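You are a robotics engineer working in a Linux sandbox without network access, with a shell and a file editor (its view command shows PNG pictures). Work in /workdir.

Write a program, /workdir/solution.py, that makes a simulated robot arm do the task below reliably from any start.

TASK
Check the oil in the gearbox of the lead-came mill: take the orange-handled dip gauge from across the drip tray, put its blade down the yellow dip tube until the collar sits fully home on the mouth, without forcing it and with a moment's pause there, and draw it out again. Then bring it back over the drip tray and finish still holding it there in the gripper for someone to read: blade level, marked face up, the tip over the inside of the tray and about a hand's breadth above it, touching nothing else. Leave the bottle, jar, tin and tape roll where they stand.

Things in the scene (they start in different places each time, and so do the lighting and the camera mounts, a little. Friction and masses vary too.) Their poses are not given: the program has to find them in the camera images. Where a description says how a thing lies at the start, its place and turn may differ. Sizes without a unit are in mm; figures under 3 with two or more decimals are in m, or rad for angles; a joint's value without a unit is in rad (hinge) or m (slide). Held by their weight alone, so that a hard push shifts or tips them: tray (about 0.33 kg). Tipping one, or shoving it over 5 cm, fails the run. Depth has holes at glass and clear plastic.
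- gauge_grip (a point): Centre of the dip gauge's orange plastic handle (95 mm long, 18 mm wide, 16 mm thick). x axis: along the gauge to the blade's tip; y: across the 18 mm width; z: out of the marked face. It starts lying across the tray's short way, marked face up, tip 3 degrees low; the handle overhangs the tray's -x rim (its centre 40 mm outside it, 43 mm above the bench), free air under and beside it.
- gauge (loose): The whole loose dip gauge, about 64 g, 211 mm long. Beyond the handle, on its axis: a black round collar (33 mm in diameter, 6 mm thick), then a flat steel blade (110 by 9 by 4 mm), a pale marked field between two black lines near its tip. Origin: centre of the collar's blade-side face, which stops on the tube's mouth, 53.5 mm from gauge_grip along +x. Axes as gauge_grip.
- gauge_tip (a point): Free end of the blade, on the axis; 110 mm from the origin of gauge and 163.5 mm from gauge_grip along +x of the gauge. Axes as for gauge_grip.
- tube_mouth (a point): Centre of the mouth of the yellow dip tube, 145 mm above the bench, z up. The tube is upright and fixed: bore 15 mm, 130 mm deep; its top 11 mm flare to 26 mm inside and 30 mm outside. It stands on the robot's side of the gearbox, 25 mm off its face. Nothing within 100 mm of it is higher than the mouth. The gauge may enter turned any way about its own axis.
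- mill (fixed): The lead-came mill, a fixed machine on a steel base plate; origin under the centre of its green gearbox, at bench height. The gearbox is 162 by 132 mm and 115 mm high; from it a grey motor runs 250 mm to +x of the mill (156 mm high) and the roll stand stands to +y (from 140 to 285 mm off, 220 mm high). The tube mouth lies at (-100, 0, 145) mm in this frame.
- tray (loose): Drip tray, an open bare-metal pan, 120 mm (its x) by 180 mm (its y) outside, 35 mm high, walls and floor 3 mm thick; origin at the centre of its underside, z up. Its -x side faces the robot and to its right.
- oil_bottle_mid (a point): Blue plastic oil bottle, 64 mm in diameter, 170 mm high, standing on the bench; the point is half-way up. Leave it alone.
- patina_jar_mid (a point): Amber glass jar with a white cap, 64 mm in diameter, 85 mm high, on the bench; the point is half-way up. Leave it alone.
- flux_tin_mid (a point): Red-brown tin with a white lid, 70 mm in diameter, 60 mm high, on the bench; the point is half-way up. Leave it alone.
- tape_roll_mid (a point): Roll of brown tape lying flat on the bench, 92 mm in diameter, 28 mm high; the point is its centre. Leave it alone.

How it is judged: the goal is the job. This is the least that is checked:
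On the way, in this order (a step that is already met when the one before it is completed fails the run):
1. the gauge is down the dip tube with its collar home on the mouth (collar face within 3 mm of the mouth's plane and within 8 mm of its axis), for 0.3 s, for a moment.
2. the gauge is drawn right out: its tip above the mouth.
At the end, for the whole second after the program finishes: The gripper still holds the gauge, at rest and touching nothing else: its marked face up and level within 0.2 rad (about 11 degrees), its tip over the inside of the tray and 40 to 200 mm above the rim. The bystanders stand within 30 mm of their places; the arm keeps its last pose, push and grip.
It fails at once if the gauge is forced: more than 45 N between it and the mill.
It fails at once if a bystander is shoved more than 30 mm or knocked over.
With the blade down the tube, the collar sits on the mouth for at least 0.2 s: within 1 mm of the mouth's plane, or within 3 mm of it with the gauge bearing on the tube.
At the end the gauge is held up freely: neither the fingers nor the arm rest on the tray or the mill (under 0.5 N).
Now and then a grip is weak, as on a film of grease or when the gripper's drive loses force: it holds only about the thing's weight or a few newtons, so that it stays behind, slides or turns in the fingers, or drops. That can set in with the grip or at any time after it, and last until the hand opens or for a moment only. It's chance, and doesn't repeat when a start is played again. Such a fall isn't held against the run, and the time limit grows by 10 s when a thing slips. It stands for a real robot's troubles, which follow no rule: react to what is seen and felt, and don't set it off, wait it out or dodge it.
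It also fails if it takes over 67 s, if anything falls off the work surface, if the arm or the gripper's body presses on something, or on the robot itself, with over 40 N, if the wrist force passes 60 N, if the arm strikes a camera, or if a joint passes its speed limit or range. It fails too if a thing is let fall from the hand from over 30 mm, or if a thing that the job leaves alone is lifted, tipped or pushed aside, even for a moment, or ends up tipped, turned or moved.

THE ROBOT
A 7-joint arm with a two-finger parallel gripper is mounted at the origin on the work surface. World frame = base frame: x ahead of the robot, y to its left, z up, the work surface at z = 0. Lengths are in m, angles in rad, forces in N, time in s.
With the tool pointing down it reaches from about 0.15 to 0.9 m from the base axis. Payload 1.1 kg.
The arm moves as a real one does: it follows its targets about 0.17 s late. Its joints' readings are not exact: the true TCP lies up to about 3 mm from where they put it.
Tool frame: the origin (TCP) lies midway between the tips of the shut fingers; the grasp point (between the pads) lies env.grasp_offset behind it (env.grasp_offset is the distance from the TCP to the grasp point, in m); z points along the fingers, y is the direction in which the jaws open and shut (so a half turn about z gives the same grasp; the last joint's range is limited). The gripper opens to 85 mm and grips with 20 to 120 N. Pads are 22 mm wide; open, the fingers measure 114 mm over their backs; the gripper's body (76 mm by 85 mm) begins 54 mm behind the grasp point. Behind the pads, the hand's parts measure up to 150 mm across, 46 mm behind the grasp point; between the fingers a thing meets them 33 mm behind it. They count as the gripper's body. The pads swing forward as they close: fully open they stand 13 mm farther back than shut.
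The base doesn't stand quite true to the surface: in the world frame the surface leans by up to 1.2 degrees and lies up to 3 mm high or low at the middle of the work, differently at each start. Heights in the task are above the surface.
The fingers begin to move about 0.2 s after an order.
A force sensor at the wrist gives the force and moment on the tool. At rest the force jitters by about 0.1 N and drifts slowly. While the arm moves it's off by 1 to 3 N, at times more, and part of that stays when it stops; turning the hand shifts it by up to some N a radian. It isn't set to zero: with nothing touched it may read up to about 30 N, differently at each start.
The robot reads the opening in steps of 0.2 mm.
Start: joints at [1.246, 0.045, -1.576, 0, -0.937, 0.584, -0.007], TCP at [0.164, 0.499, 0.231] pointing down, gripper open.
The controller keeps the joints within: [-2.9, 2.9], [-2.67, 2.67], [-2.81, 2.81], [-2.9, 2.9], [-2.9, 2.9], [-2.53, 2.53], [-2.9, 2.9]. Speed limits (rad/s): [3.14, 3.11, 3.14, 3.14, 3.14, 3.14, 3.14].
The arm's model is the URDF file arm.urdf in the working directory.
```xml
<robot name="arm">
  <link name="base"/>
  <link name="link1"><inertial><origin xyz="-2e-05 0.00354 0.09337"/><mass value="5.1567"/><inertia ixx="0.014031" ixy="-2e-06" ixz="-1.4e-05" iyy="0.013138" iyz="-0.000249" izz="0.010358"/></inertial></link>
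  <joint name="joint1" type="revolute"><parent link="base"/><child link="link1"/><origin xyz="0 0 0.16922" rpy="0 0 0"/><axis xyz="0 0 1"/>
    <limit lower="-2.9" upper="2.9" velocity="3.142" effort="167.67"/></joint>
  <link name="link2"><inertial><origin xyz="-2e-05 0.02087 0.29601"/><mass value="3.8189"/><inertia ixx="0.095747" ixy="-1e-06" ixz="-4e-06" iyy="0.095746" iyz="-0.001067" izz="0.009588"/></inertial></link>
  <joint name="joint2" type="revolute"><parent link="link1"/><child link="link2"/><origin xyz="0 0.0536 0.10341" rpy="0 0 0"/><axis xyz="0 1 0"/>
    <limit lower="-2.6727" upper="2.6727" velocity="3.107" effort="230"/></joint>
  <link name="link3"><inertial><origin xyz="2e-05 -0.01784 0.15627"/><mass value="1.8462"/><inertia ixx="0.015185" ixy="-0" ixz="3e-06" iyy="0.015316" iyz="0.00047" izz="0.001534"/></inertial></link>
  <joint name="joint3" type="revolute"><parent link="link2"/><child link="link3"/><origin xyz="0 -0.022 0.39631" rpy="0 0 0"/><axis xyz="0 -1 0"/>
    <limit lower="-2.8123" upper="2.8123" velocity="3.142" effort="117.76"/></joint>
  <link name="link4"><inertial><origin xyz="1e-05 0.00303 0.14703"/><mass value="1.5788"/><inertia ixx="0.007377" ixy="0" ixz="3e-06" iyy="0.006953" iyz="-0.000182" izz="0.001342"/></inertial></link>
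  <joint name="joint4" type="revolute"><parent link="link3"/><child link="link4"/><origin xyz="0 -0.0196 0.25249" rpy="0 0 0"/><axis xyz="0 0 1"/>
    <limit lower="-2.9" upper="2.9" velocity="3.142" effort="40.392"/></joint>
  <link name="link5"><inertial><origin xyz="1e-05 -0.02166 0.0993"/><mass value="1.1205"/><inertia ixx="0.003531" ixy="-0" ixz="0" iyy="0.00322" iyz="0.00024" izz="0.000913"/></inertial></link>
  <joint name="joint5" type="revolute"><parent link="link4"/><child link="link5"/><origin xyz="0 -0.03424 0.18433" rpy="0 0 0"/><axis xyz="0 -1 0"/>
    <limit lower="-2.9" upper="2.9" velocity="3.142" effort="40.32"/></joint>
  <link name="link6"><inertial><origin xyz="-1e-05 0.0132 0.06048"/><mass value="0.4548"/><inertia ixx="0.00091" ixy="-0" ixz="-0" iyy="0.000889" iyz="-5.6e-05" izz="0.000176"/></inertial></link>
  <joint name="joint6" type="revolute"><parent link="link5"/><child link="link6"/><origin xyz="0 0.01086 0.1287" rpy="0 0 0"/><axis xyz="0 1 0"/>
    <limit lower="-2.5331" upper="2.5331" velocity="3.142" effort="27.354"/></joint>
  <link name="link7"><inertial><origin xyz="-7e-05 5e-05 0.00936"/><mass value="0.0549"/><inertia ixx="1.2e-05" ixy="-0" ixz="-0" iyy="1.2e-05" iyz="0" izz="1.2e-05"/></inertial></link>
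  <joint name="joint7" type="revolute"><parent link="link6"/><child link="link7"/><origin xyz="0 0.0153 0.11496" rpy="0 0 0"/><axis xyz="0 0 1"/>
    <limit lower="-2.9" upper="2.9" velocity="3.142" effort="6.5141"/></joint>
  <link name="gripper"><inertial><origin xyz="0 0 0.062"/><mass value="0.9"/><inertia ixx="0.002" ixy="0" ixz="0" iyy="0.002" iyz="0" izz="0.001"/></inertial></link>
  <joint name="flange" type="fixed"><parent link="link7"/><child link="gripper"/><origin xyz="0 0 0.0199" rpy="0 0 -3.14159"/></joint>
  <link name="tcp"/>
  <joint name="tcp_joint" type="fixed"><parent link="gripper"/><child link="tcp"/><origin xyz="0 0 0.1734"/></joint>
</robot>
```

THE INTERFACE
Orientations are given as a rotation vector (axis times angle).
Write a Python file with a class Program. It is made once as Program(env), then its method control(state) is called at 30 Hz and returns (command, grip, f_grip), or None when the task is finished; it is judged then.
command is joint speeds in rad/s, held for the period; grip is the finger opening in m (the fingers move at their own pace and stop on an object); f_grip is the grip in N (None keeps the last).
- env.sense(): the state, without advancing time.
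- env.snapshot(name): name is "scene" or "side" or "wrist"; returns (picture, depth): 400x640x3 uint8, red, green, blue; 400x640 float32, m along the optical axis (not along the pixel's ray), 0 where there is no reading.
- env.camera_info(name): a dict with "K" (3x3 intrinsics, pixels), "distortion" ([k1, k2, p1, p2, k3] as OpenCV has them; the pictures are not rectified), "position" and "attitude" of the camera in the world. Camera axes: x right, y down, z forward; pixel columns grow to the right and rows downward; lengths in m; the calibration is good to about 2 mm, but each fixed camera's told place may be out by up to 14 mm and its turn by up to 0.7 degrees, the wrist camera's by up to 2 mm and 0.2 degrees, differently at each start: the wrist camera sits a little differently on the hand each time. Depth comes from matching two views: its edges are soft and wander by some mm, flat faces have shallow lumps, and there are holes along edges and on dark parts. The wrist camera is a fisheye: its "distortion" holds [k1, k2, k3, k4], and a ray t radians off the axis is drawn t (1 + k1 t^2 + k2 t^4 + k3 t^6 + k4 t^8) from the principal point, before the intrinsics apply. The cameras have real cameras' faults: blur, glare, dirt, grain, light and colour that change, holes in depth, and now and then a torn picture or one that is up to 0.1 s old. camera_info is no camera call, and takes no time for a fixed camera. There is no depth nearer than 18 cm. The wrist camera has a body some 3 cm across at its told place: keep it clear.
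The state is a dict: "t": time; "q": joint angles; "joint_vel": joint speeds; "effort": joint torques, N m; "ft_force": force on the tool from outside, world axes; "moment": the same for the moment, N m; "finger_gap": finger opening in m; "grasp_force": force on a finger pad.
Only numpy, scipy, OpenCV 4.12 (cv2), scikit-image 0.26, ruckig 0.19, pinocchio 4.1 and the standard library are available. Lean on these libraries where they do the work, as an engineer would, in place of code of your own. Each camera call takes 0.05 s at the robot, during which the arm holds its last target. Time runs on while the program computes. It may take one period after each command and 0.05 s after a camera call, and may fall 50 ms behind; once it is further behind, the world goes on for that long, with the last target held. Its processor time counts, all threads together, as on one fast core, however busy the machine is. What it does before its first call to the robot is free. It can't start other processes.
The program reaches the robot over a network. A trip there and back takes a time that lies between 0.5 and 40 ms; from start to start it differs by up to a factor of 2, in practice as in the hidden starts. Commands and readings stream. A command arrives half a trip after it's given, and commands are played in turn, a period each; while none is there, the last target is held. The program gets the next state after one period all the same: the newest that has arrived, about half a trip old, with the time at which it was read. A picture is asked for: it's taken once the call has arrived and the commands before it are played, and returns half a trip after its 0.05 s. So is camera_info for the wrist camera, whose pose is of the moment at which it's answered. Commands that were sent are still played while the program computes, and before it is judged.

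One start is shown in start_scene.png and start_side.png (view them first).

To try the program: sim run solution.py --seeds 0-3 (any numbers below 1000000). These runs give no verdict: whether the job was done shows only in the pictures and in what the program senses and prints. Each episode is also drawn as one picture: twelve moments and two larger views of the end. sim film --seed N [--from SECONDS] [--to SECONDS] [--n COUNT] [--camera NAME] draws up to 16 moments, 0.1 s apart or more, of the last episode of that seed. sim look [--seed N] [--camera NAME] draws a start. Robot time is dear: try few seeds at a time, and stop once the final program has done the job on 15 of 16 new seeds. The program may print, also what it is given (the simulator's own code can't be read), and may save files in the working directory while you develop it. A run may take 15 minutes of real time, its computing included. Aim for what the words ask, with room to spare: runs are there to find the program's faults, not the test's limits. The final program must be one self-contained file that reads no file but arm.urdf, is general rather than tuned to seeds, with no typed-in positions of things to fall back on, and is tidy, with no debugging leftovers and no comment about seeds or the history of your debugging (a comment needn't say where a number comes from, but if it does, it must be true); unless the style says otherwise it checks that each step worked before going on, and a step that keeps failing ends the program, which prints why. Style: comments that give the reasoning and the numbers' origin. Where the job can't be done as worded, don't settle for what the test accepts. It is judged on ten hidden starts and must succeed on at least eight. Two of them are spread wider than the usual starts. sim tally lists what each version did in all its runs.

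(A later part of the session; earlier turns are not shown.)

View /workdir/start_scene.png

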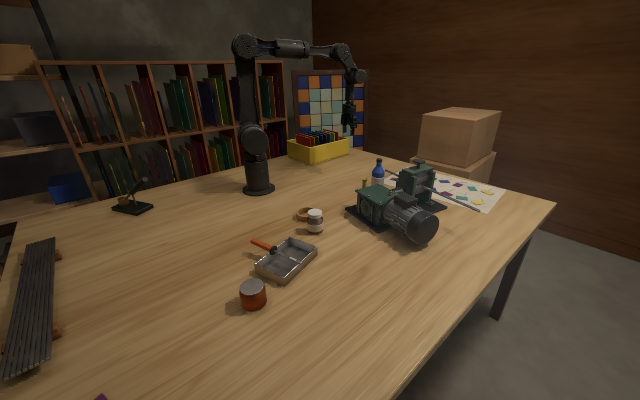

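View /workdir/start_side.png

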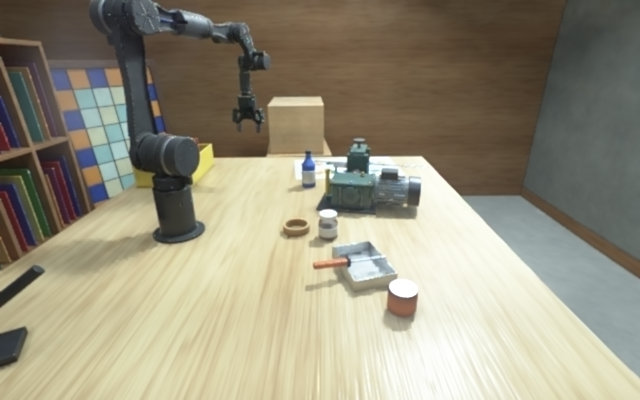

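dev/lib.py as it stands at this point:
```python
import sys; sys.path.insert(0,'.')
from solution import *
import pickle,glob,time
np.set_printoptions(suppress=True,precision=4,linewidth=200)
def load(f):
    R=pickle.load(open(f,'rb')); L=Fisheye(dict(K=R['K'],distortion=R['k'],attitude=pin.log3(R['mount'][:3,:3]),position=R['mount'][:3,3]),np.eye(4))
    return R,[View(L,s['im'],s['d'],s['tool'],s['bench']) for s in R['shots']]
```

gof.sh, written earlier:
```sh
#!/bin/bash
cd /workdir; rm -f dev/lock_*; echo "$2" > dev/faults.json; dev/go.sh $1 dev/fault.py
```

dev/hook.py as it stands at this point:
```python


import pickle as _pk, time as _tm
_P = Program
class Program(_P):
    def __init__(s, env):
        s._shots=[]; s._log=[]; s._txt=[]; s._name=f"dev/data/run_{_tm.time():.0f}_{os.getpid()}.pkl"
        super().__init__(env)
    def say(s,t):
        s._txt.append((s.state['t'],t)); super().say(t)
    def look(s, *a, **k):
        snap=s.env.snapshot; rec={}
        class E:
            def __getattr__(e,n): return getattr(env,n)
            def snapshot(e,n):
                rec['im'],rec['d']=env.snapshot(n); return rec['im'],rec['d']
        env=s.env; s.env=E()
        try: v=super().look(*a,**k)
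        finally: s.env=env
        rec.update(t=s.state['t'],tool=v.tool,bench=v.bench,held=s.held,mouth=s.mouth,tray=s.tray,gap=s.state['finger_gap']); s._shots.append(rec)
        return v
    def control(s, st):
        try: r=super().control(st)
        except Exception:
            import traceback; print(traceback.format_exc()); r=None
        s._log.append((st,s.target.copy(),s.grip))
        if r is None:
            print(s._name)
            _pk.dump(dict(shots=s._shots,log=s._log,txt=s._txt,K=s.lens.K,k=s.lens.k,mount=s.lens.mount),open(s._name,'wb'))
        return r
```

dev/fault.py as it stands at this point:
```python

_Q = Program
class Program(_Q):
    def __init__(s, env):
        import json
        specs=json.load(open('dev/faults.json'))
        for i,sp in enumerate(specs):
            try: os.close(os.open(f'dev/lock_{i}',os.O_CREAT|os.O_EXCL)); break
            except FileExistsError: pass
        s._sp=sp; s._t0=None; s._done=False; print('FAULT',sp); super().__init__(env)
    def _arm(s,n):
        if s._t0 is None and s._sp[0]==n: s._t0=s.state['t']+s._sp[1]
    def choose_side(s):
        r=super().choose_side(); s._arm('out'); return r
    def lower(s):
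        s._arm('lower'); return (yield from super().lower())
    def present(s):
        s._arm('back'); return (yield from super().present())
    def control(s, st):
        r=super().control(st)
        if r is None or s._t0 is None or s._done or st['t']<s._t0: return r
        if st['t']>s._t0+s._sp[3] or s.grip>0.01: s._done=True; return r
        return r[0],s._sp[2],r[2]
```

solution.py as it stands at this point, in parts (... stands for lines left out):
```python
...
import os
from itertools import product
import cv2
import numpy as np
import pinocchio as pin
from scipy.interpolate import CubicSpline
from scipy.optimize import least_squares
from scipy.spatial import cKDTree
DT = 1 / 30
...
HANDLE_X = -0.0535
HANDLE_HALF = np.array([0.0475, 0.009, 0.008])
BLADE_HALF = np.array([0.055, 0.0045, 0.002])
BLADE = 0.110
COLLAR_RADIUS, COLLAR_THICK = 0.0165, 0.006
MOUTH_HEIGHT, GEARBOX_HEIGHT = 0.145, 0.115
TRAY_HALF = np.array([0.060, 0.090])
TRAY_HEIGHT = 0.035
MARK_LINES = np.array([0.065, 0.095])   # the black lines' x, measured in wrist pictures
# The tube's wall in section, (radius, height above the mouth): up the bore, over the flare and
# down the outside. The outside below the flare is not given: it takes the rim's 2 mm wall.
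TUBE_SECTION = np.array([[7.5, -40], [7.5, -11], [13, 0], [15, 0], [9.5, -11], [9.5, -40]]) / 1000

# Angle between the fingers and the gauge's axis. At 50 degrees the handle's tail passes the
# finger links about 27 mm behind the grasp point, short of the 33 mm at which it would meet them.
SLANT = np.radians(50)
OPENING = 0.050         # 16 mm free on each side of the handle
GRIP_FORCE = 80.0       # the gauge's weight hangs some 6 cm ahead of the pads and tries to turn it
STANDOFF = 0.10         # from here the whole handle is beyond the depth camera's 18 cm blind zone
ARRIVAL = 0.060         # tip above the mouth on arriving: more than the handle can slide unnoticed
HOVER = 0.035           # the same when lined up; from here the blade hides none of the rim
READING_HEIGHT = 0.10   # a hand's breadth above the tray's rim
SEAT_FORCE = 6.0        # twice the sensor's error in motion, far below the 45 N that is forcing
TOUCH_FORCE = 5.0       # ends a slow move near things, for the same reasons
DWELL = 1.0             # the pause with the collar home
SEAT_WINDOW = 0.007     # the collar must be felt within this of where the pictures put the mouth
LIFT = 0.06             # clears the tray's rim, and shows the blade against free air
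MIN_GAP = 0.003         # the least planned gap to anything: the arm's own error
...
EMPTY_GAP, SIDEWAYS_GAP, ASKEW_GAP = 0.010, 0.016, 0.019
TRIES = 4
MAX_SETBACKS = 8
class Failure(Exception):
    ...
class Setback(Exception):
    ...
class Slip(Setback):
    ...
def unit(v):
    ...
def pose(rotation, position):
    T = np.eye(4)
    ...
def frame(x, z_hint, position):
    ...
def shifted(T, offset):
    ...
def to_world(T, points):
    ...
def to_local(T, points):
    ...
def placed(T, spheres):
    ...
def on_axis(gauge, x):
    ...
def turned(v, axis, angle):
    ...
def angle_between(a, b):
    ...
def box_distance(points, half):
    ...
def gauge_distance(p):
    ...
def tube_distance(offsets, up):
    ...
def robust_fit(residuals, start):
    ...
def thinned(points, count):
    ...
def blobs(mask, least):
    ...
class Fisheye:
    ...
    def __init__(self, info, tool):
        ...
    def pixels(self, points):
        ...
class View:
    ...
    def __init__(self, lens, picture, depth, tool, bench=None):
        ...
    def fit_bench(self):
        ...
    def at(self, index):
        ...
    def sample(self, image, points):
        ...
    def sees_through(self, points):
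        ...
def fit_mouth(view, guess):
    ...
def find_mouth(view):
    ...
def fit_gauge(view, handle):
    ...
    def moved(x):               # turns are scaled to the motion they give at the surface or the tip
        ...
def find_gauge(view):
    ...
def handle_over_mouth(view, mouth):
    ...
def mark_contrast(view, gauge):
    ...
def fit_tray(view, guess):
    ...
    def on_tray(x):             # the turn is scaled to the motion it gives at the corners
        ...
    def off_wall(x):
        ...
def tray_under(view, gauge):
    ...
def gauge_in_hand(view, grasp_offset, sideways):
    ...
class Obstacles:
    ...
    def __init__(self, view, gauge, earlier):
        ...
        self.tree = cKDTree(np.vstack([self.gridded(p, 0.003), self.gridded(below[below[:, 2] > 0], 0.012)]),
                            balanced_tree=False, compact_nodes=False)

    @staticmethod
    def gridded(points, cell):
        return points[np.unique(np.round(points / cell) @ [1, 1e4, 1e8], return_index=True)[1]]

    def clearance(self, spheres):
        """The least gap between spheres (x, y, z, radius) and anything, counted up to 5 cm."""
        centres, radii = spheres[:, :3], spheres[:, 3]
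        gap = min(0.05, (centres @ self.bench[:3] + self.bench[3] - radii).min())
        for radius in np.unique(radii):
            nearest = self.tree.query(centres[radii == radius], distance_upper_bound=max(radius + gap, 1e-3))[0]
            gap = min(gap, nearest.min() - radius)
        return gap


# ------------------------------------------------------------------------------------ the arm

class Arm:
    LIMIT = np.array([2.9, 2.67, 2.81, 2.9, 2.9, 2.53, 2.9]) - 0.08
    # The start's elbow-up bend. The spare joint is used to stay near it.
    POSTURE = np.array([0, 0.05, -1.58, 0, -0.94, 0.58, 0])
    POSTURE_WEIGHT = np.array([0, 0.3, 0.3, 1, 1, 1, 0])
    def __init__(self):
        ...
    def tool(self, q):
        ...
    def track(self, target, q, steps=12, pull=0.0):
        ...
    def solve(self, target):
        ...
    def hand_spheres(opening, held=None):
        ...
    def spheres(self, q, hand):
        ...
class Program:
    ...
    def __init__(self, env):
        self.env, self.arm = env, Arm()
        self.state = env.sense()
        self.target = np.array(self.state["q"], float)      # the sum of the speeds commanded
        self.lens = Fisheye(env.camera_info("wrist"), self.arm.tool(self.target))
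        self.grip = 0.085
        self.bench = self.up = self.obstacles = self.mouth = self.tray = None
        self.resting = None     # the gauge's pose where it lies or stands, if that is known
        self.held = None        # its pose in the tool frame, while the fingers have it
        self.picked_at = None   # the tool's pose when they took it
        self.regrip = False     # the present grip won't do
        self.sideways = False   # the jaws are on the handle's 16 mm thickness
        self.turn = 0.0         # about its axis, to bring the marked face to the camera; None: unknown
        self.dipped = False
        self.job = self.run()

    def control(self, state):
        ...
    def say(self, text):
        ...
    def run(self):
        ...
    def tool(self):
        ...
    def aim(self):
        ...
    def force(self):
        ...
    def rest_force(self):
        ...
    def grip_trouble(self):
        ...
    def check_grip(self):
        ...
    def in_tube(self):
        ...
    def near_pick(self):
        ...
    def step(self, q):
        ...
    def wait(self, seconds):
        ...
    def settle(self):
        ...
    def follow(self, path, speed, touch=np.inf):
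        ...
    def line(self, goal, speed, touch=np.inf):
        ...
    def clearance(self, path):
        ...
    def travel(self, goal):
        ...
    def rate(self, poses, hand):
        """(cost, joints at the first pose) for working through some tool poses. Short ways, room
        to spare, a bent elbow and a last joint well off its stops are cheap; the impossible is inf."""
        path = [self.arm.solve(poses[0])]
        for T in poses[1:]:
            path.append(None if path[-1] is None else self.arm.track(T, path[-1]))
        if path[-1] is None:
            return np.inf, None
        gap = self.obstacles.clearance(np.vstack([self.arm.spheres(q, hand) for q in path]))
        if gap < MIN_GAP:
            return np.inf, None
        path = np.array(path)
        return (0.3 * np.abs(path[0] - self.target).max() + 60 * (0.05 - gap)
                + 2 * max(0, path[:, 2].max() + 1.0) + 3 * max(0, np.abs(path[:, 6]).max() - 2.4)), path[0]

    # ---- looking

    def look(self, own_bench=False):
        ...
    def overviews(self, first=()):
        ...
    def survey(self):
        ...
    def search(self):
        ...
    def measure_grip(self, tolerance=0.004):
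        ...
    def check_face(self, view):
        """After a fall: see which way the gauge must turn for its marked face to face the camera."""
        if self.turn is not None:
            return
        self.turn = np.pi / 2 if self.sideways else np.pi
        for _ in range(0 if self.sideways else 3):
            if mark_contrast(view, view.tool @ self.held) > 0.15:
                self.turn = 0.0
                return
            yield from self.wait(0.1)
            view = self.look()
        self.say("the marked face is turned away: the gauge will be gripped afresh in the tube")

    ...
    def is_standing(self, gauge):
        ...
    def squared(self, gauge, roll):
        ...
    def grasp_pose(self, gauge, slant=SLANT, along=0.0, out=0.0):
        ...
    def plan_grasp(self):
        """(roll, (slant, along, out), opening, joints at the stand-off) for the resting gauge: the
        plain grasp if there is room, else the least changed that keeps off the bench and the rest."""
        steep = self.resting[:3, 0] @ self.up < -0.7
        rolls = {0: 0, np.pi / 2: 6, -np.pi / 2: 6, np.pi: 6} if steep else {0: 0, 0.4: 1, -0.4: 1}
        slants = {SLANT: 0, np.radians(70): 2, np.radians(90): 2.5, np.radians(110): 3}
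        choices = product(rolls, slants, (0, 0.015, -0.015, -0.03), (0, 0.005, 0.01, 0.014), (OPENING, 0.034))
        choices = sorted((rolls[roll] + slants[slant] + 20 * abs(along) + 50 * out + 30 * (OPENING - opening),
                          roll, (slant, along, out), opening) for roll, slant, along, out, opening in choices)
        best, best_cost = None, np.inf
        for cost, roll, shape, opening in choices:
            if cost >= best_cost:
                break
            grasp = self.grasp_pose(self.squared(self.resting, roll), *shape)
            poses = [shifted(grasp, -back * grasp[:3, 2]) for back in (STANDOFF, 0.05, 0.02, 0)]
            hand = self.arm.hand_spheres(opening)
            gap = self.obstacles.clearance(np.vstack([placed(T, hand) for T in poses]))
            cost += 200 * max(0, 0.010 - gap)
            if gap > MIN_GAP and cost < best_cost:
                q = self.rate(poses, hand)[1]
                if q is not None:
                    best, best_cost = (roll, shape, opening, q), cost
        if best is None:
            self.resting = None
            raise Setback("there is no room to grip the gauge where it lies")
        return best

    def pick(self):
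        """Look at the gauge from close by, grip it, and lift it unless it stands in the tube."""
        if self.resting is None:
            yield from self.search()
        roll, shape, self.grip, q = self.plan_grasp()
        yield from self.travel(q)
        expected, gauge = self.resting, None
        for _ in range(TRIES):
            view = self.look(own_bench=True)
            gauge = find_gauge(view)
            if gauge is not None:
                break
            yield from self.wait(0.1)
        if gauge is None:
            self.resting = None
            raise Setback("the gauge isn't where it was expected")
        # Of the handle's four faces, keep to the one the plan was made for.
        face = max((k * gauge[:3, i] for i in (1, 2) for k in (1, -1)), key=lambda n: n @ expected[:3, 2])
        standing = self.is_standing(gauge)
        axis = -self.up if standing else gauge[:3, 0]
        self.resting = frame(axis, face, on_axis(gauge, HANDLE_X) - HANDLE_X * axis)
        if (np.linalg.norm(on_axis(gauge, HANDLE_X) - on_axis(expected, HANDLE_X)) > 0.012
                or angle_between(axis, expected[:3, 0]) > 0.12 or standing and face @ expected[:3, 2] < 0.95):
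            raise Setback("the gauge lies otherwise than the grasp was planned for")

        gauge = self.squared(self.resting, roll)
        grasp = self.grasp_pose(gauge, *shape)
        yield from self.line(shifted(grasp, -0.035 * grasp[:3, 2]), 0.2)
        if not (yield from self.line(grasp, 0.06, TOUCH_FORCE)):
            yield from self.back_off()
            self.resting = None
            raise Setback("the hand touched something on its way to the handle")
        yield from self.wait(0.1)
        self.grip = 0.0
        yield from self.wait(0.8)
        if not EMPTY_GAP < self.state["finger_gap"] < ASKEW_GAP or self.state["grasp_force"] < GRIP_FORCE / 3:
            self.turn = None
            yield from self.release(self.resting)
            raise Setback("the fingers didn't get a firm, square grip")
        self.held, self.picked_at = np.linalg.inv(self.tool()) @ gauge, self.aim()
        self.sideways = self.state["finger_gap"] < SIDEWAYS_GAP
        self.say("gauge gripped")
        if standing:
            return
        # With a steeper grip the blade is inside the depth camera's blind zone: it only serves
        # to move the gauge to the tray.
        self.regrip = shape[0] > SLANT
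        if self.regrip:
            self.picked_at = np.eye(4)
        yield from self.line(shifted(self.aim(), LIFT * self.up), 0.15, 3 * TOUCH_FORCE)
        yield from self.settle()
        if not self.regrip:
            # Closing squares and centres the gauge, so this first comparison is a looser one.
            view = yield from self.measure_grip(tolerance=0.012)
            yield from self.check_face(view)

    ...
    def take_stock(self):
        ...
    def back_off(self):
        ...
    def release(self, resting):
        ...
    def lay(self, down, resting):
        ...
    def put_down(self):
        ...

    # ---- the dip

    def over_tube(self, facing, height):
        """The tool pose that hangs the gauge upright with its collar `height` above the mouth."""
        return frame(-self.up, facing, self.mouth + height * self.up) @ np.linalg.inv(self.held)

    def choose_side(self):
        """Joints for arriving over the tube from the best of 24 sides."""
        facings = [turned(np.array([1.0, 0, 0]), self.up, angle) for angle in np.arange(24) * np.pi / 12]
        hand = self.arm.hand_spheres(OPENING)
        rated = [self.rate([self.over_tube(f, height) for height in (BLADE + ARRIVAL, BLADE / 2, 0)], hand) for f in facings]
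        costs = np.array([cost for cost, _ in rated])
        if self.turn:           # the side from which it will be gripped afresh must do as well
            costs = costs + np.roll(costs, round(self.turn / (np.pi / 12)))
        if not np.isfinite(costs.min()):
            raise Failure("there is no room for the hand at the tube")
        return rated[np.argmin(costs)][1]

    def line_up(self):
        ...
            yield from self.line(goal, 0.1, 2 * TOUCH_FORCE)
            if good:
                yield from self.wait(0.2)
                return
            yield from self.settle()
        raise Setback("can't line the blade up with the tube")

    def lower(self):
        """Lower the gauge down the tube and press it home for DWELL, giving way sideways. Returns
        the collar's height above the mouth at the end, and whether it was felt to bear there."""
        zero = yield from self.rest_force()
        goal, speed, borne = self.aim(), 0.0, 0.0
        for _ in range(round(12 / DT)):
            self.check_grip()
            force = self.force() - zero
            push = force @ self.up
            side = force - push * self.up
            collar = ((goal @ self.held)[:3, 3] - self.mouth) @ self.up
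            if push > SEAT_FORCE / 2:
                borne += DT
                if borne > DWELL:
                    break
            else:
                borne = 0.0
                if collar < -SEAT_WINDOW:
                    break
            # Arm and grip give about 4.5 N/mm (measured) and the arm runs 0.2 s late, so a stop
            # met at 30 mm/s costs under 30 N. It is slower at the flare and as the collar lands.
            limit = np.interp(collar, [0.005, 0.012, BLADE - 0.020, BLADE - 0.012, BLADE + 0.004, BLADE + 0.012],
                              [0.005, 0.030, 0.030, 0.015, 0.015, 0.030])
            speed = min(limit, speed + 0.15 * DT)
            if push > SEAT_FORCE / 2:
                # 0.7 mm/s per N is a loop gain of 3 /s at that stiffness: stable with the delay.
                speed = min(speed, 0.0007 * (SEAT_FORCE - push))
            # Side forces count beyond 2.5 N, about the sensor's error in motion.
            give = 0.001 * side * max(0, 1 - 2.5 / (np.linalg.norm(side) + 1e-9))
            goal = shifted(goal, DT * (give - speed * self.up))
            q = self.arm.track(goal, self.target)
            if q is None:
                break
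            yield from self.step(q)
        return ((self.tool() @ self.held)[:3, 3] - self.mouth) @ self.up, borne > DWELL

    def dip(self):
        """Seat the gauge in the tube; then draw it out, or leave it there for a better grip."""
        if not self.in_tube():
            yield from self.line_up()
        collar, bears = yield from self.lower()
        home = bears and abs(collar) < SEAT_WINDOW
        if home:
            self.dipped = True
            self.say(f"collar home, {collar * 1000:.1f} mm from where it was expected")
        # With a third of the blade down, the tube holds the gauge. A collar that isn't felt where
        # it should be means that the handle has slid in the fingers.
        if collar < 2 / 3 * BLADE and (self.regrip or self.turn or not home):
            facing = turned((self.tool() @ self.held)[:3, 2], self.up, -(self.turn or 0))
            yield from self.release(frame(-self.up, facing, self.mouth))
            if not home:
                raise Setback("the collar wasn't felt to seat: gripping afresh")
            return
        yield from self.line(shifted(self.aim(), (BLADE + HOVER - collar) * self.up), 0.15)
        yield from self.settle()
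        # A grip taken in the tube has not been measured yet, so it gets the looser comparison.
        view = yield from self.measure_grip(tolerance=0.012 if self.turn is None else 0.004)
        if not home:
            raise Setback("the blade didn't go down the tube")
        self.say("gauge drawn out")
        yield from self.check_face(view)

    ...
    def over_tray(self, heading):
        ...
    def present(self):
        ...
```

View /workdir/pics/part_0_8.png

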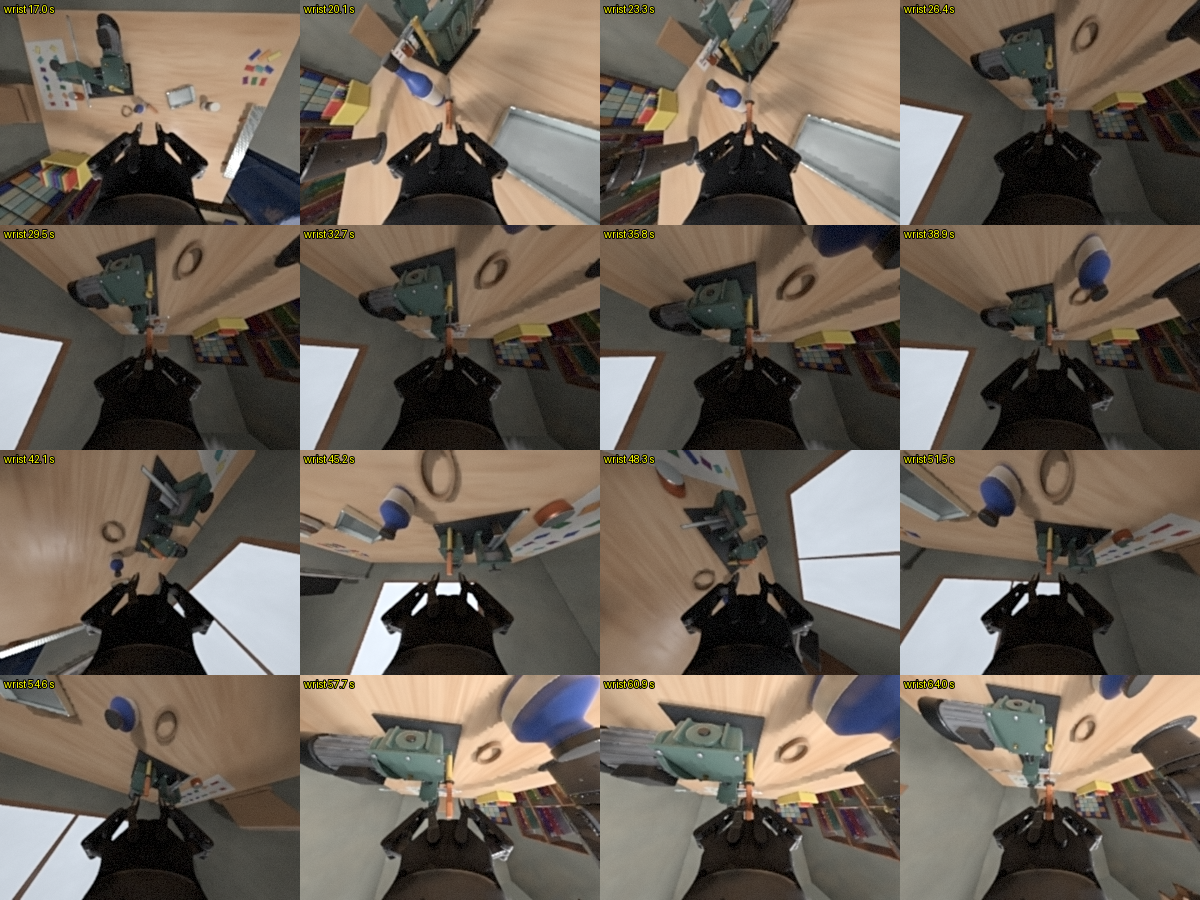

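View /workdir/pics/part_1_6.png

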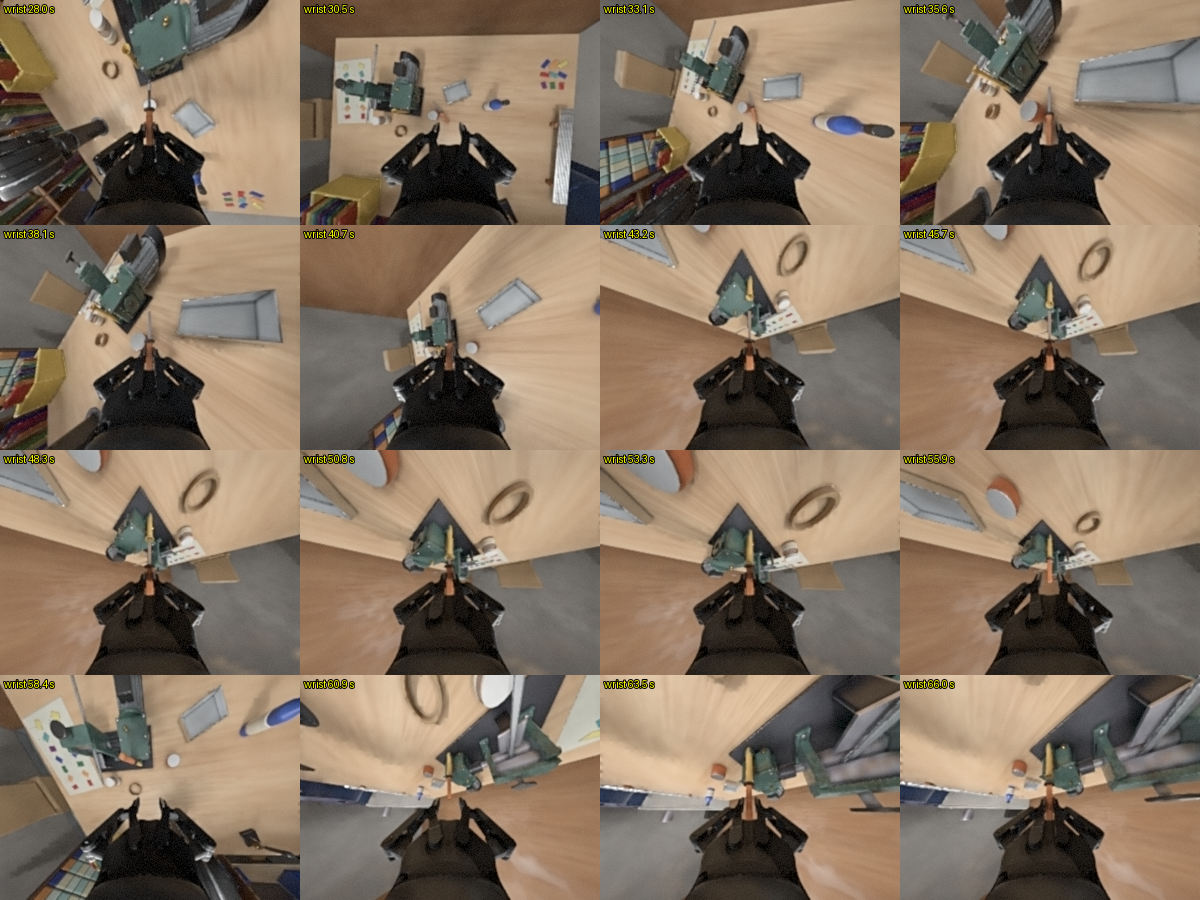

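```bash
cd /workdir; cat > dev/t4.py <<'E'
from lib import *
T=[]
for f,i in (('dev/data/run_1799216715_10252.pkl',3),('dev/data/run_1799216716_10257.pkl',3),('dev/data/run_1799215878_3128.pkl',2),('dev/data/run_1799216716_10257.pkl',4)):
    R,V=load(f); v=V[i]; w=R['shots'][i]['gap']; back={True:.0035,False:.0005}[w>.03]
    P=np.array([[x,k*w/2,z-back] for x in(-.011,.011) for k in(1,-1) for z in (0,-.0375)])
    uv=v.lens.pixels(to_local(v.lens.mount,P)); im=cv2.resize(v.picture[200:320,270:390,::-1],None,fx=5,fy=5,interpolation=cv2.INTER_CUBIC); im=(255*(im/255)**.6).astype('u1')
    for u in uv: cv2.circle(im,(int((u[0]-270+.5)*5),int((u[1]-200+.5)*5)),3,(0,0,255),-1)
    T.append(im)
cv2.imwrite('m.png',np.vstack([np.hstack(T[:2]),np.hstack(T[2:])]))
for f in sorted(glob.glob('dev/data/run_17992167*'))+['dev/data/run_1799216375_5310.pkl']:
    R,V=load(f); print(f)
    for v in V:
        b=v.fit_bench(); c=v.camera[:3,3]; print('  ',np.degrees(b[:2]).round(2),'z at(.5,-.1)',round(-1000*(b@[.5,-.1,0,1]),1),'cam',c.round(2),'toolx',v.tool[:3,0].round(2))
E
python dev/t4.py
```

View /workdir/m.png

```text
dev/data/run_1799216715_10252.pkl
   [-0.3  -0.88] z at(.5,-.1) -0.2 cam [0.19 0.58 0.37] toolx [ 0.31  0.95 -0.  ]
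   [-0.31 -1.09] z at(.5,-.1) -0.2 cam [0.42 0.06 0.55] toolx [0.94 0.14 0.32]
   [-0.49 -1.18] z at(.5,-.1) 1.2 cam [ 0.37 -0.25  0.55] toolx [ 0.78 -0.53  0.32]
   [-0.61 -0.95] z at(.5,-.1) 1.8 cam [ 0.39 -0.38  0.27] toolx [0.61 0.51 0.61]
   [-0.58 -0.96] z at(.5,-.1) 1.8 cam [ 0.43 -0.34  0.25] toolx [0.61 0.5  0.62]
   [-0.45 -1.03] z at(.5,-.1) -0.2 cam [0.49 0.04 0.41] toolx [-0.2   0.95 -0.23]
   [-0.32 -0.9 ] z at(.5,-.1) -1.8 cam [0.41 0.27 0.4 ] toolx [-0.44  0.47 -0.76]
   [-0.29 -0.89] z at(.5,-.1) -1.9 cam [0.41 0.27 0.37] toolx [-0.45  0.47 -0.76]
   [-0.3  -0.86] z at(.5,-.1) -1.8 cam [0.35 0.32 0.28] toolx [-0.45  0.47 -0.76]
   [-0.31 -0.89] z at(.5,-.1) -1.8 cam [0.41 0.27 0.36] toolx [-0.44  0.48 -0.76]
   [-0.61 -0.95] z at(.5,-.1) 1.8 cam [ 0.38 -0.38  0.28] toolx [0.58 0.48 0.65]
   [-0.62 -0.95] z at(.5,-.1) 1.8 cam [ 0.38 -0.38  0.28] toolx [0.58 0.48 0.65]
dev/data/run_1799216716_10257.pkl
   [0.93 0.25] z at(.5,-.1) -2.3 cam [0.19 0.58 0.37] toolx [ 0.31  0.95 -0.  ]
   [0.75 0.19] z at(.5,-.1) 0.0 cam [0.42 0.06 0.55] toolx [0.94 0.14 0.32]
   [0.61 0.28] z at(.5,-.1) 1.4 cam [ 0.37 -0.25  0.55] toolx [ 0.78 -0.53  0.32]
   [0.55 0.18] z at(.5,-.1) 3.0 cam [ 0.43 -0.45  0.28] toolx [0.59 0.55 0.59]
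   [0.58 0.19] z at(.5,-.1) 2.7 cam [ 0.47 -0.41  0.26] toolx [0.59 0.55 0.6 ]
   [0.99 0.17] z at(.5,-.1) -2.7 cam [0.46 0.12 0.38] toolx [-0.63  0.16 -0.76]
   [1.02 0.16] z at(.5,-.1) -2.8 cam [0.45 0.12 0.36] toolx [-0.63  0.16 -0.76]
   [0.9  0.16] z at(.5,-.1) -3.5 cam [0.38 0.14 0.28] toolx [-0.63  0.16 -0.76]
   [1.03 0.16] z at(.5,-.1) -2.8 cam [0.47 0.15 0.35] toolx [-0.57  0.31 -0.76]
   [0.56 0.18] z at(.5,-.1) 3.0 cam [ 0.42 -0.45  0.29] toolx [0.57 0.53 0.63]
   [0.55 0.19] z at(.5,-.1) 3.0 cam [ 0.42 -0.45  0.29] toolx [0.57 0.53 0.63]
dev/data/run_1799216375_5310.pkl
   [-1.1  -0.71] z at(.5,-.1) -1.1 cam [ 0.48 -0.12  0.55] toolx [ 0.92 -0.23  0.32]
   [-1.16 -0.57] z at(.5,-.1) -0.1 cam [ 0.43 -0.38  0.26] toolx [ 0.83 -0.01  0.56]
   [-1.12 -0.56] z at(.5,-.1) -0.1 cam [ 0.48 -0.34  0.25] toolx [ 0.82 -0.02  0.57]
   [-0.91 -0.45] z at(.5,-.1) -4.1 cam [0.44 0.14 0.38] toolx [-0.61  0.18 -0.77]
   [-0.89 -0.45] z at(.5,-.1) -4.3 cam [0.44 0.14 0.35] toolx [-0.6   0.18 -0.78]
   [-0.91 -0.45] z at(.5,-.1) -4.1 cam [0.44 0.14 0.35] toolx [-0.61  0.18 -0.77]
   [-1.14 -0.53] z at(.5,-.1) 0.1 cam [ 0.42 -0.32  0.29] toolx [0.57 0.49 0.66]
   [-1.14 -0.53] z at(.5,-.1) 0.2 cam [ 0.42 -0.32  0.29] toolx [0.57 0.49 0.66]
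```

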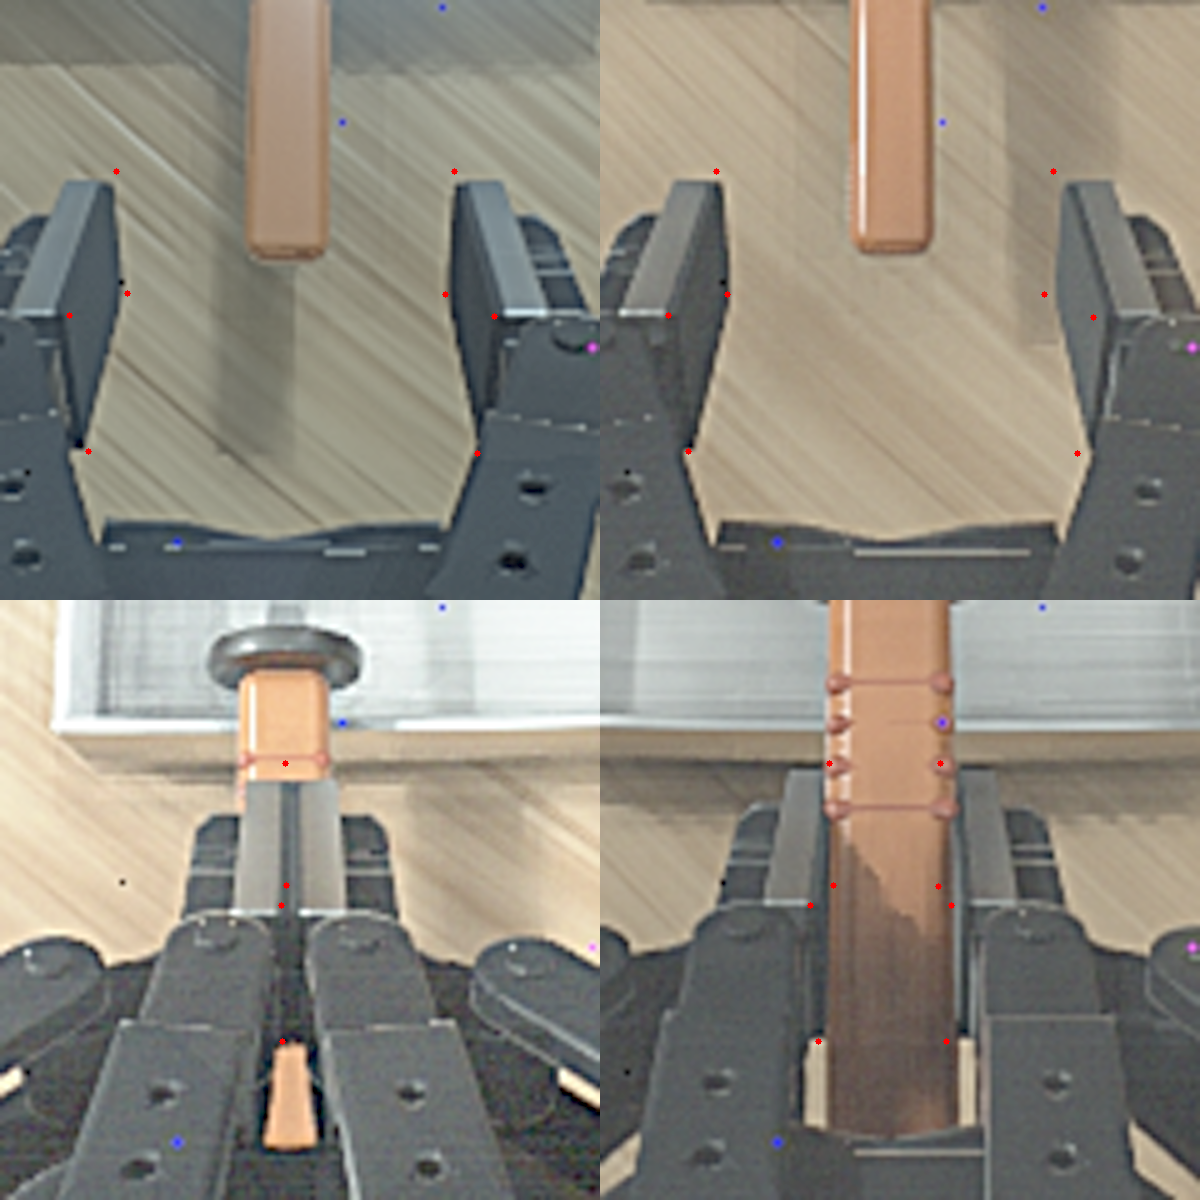

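```bash
cd /workdir; cat > dev/e3.py <<'EOF'
exec(open('dev/ed.py').read())
# clearance
between('    def clearance(self, spheres):','        for radius in np.unique','''    def clearance(self, spheres):
        """The least gap between spheres (x, y, z, radius) and anything, counted up to 5 cm."""
        return min(self.above_bench(spheres), self.from_things(spheres))

    def above_bench(self, spheres):
        return (spheres[:, :3] @ self.bench[:3] + self.bench[3] - spheres[:, 3]).min()

    def from_things(self, spheres):
        centres, radii, gap = spheres[:, :3], spheres[:, 3], 0.05
''')
rep('''            gap = self.obstacles.clearance(np.vstack([placed(T, hand) for T in poses]))
            cost += 200 * max(0, 0.010 - gap)
''','''            spheres = np.vstack([placed(T, hand) for T in poses])
            if self.obstacles.above_bench(spheres) < MIN_GAP:
                continue
            gap = self.obstacles.from_things(spheres)
            cost += 200 * max(0, 0.010 - gap)
''')
rep('(0, 0.005, 0.01, 0.014)','(0, 0.004, 0.008, 0.011, 0.014)')
rep('''        to spare, a bent elbow and a last joint well off its stops are cheap; the impossible is inf."""''','''        to spare and a bent elbow are cheap. It is inf if they are out of reach or blocked, or leave
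        the last joint under 0.3 rad for corrections."""''')
rep('''        if gap < MIN_GAP:
            return np.inf, None
        path = np.array(path)
        return (0.3 * np.abs(path[0] - self.target).max() + 60 * (0.05 - gap)
                + 2 * max(0, path[:, 2].max() + 1.0) + 3 * max(0, np.abs(path[:, 6]).max() - 2.4)), path[0]
''','''        path = np.array(path)
        if gap < MIN_GAP or np.abs(path[:, 6]).max() > self.arm.LIMIT[6] - 0.3:
            return np.inf, None
        return (0.3 * np.abs(path[0] - self.target).max() + 60 * (0.05 - gap)
                + 2 * max(0, path[:, 2].max() + 1.0) + 2 * max(0, np.abs(path[:, 6]).max() - 2.2)), path[0]
''')
# edge-on gauge
rep('''        self.turn = np.pi / 2 if self.sideways else np.pi
''','''        self.turn = self.quarter_turn if self.sideways else np.pi
''')
rep('''        self.dipped = False
''','''        self.quarter_turn = np.pi / 2       # what that turn is if the jaws are sideways
        self.dipped = False
''')
rep('''    def pick(self):''','''    def inspect_flank(self, back_to):
        """For a gauge lying on its edge: look at one flank from 45 degrees to learn which is marked."""
        options = []
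        for side in (1, -1):
            grasp = self.grasp_pose(self.squared(self.resting, side * np.pi / 4))
            options.append((*self.rate([shifted(grasp, -STANDOFF * grasp[:3, 2])], self.arm.hand_spheres(self.grip)), side))
        _, q, side = min(options, key=lambda option: option[0])
        if q is None:
            return
        yield from self.travel(q)
        marked = False
        for _ in range(2):
            view = self.look(own_bench=True)
            gauge = find_gauge(view)
            flank = self.squared(self.resting if gauge is None else gauge, side * np.pi / 2)
            marked = marked or mark_contrast(view, flank) > MARK_CONTRAST
        self.quarter_turn = (side if marked else -side) * np.pi / 2
        yield from self.travel(back_to)

    def pick(self):''')
rep('> 0.15:','> MARK_CONTRAST:')
rep('''measured in wrist pictures
''','''measured in wrist pictures
MARK_CONTRAST = 0.15    # from close by they measure 0.4 or more, a plain face about 0
''')
rep('''            raise Setback("the gauge lies otherwise than the grasp was planned for")

''','''            raise Setback("the gauge lies otherwise than the grasp was planned for")
        if self.turn is None and not standing and abs(gauge[:3, 1] @ self.up) > abs(gauge[:3, 2] @ self.up):
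            yield from self.inspect_flank(q)

''')
# dip
rep('''    def lower(self):
        """Lower the gauge down the tube and press it home for DWELL, giving way sideways. Returns''','''    def lower(self, dwell):
        """Lower the gauge down the tube and press it home for `dwell`, giving way sideways. Returns''')
rep('if borne > DWELL:','if borne > dwell:')
rep('''        return ((self.tool() @ self.held)[:3, 3] - self.mouth) @ self.up, borne > DWELL''','''        return self.collar_height(self.tool()), borne > dwell''')
rep("collar = ((goal @ self.held)[:3, 3] - self.mouth) @ self.up","collar = self.collar_height(goal)")
rep('''    def choose_side(self):''','''    def collar_height(self, tool):
        return ((tool @ self.held)[:3, 3] - self.mouth) @ self.up

    def choose_side(self):''')
between('            # met at 30 mm/s','            speed = min(limit','''            # met at 30 mm/s costs about 30 N, and the collar's landing at 6 mm/s about 6 N.
            limit = np.interp(collar, [0.004, 0.010], [0.006, 0.030])
''')
between('        if not self.in_tube():\n            yield from self.line_up()','        # With a third','''        if not self.in_tube():
            yield from self.line_up()
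        # The proper pause is made once, and with a good grip.
        in_earnest = not (self.dipped or self.regrip or self.turn)
        collar, bears = yield from self.lower(DWELL if in_earnest else 0.2)
        home = bears and abs(collar) < SEAT_WINDOW
        if home and in_earnest:
            self.dipped = True
            self.say(f"collar home, {collar * 1000:.1f} mm from where it was expected")
''')
save()
EOF
python dev/e3.py; sed -i 's/        if r is None:$/        if r is None or (st["t"]>66.3 and not hasattr(s,"_sv")):\n            s._sv=1/' dev/hook.py; sed -i 's/def lower(s):/def lower(s,d):/; s/super().lower()/super().lower(d)/' dev/fault.py
time dev/gof.sh 8,10,11,12 '[["out",1.1,0.03,0.3],["out",0.8,0.03,0.3],["back",2.0,0.03,0.3],["back",1.4,0.03,0.3]]'
```

```text
seed 8: ran (58.39 s, 0.48 s of it while the program computed)
  peaks (forces smoothed over 0.04 s; joint_speed as a share of its limit): {'wrist_N': 7.64, 'joint_speed': 0.57}
  printed:
    FAULT ['out', 0.8, 0.03, 0.3]
      8.9 s  gauge gripped
     11.4 s  the grip has gone weak
     21.2 s  gauge gripped
     22.4 s  the marked face is turned away: the gauge will be gripped afresh in the tube
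     23.0 s  the grip has gone weak
     31.4 s  gauge gripped
     31.7 s  the grip has gone weak
     37.9 s  gauge gripped
     50.8 s  collar home, 0.1 mm from where it was expected
     53.0 s  gauge drawn out
     57.0 s  held to be read: 0.3 degrees off level, tip 100 mm above the rim and 2 mm from the tray's middle
    dev/data/run_1799216992_17275.pkl
seed 10: ran (67.16 s, 0.78 s of it while the program computed)
  peaks (forces smoothed over 0.04 s; joint_speed as a share of its limit): {'wrist_N': 12.41, 'joint_speed': 0.56}
  printed:
    FAULT ['back', 2.0, 0.03, 0.3]
      9.3 s  gauge gripped
     22.4 s  collar home, 0.3 mm from where it was expected
     24.7 s  gauge drawn out
     27.2 s  the grip has gone weak
     40.2 s  gauge gripped
     41.4 s  the marked face is turned away: the gauge will be gripped afresh in the tube
     59.0 s  gauge gripped
     62.2 s  gauge drawn out
     65.8 s  held to be read: 0.1 degrees off level, tip 100 mm above the rim and 1 mm from the tray's middle
    dev/data/run_1799216992_17281.pkl
seed 11: ran (76.47 s, 0.91 s of it while the program computed)
  peaks (forces smoothed over 0.04 s; joint_speed as a share of its limit): {'wrist_N': 8.15, 'joint_speed': 0.57}
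  printed:
    FAULT ['back', 1.4, 0.03, 0.3]
      9.0 s  gauge gripped
     22.8 s  collar home, -0.3 mm from where it was expected
     25.1 s  gauge drawn out
     27.0 s  the grip has gone weak
     35.7 s  gauge gripped
     36.9 s  the marked face is turned away: the gauge will be gripped afresh in the tube
     55.0 s  the fingers didn't get a firm, square grip
     58.5 s  gauge gripped
     60.0 s  the grip has gone weak
    dev/data/run_1799216992_17278.pkl
     67.9 s  gauge gripped
     70.8 s  gauge drawn out
     75.1 s  held to be read: 0.3 degrees off level, tip 101 mm above the rim and 1 mm from the tray's middle
    dev/data/run_1799216992_17278.pkl
seed 12: ran (52.3 s, 1.14 s of it while the program computed)
  peaks (forces smoothed over 0.04 s; joint_speed as a share of its limit): {'wrist_N': 9.25, 'joint_speed': 0.56}
  printed:
    FAULT ['out', 1.1, 0.03, 0.3]
     10.0 s  gauge gripped
     12.8 s  the grip has gone weak
     25.5 s  gauge gripped
     26.7 s  the marked face is turned away: the gauge will be gripped afresh in the tube
     43.2 s  gauge gripped
     44.7 s  collar home, -1.4 mm from where it was expected
     47.0 s  gauge drawn out
     50.9 s  held to be read: 0.4 degrees off level, tip 101 mm above the rim and 2 mm from the tray's middle
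    dev/data/run_1799216992_17280.pkl
seed 8 drawn, picture: /workdir/pics/film_16_8.png
seed 10 drawn, picture: /workdir/pics/film_16_10.png
seed 11 drawn, picture: /workdir/pics/film_16_11.png
seed 12 drawn, picture: /workdir/pics/film_16_12.png
4 run

real	1m52.396s
user	0m0.030s
sys	0m0.026s
```

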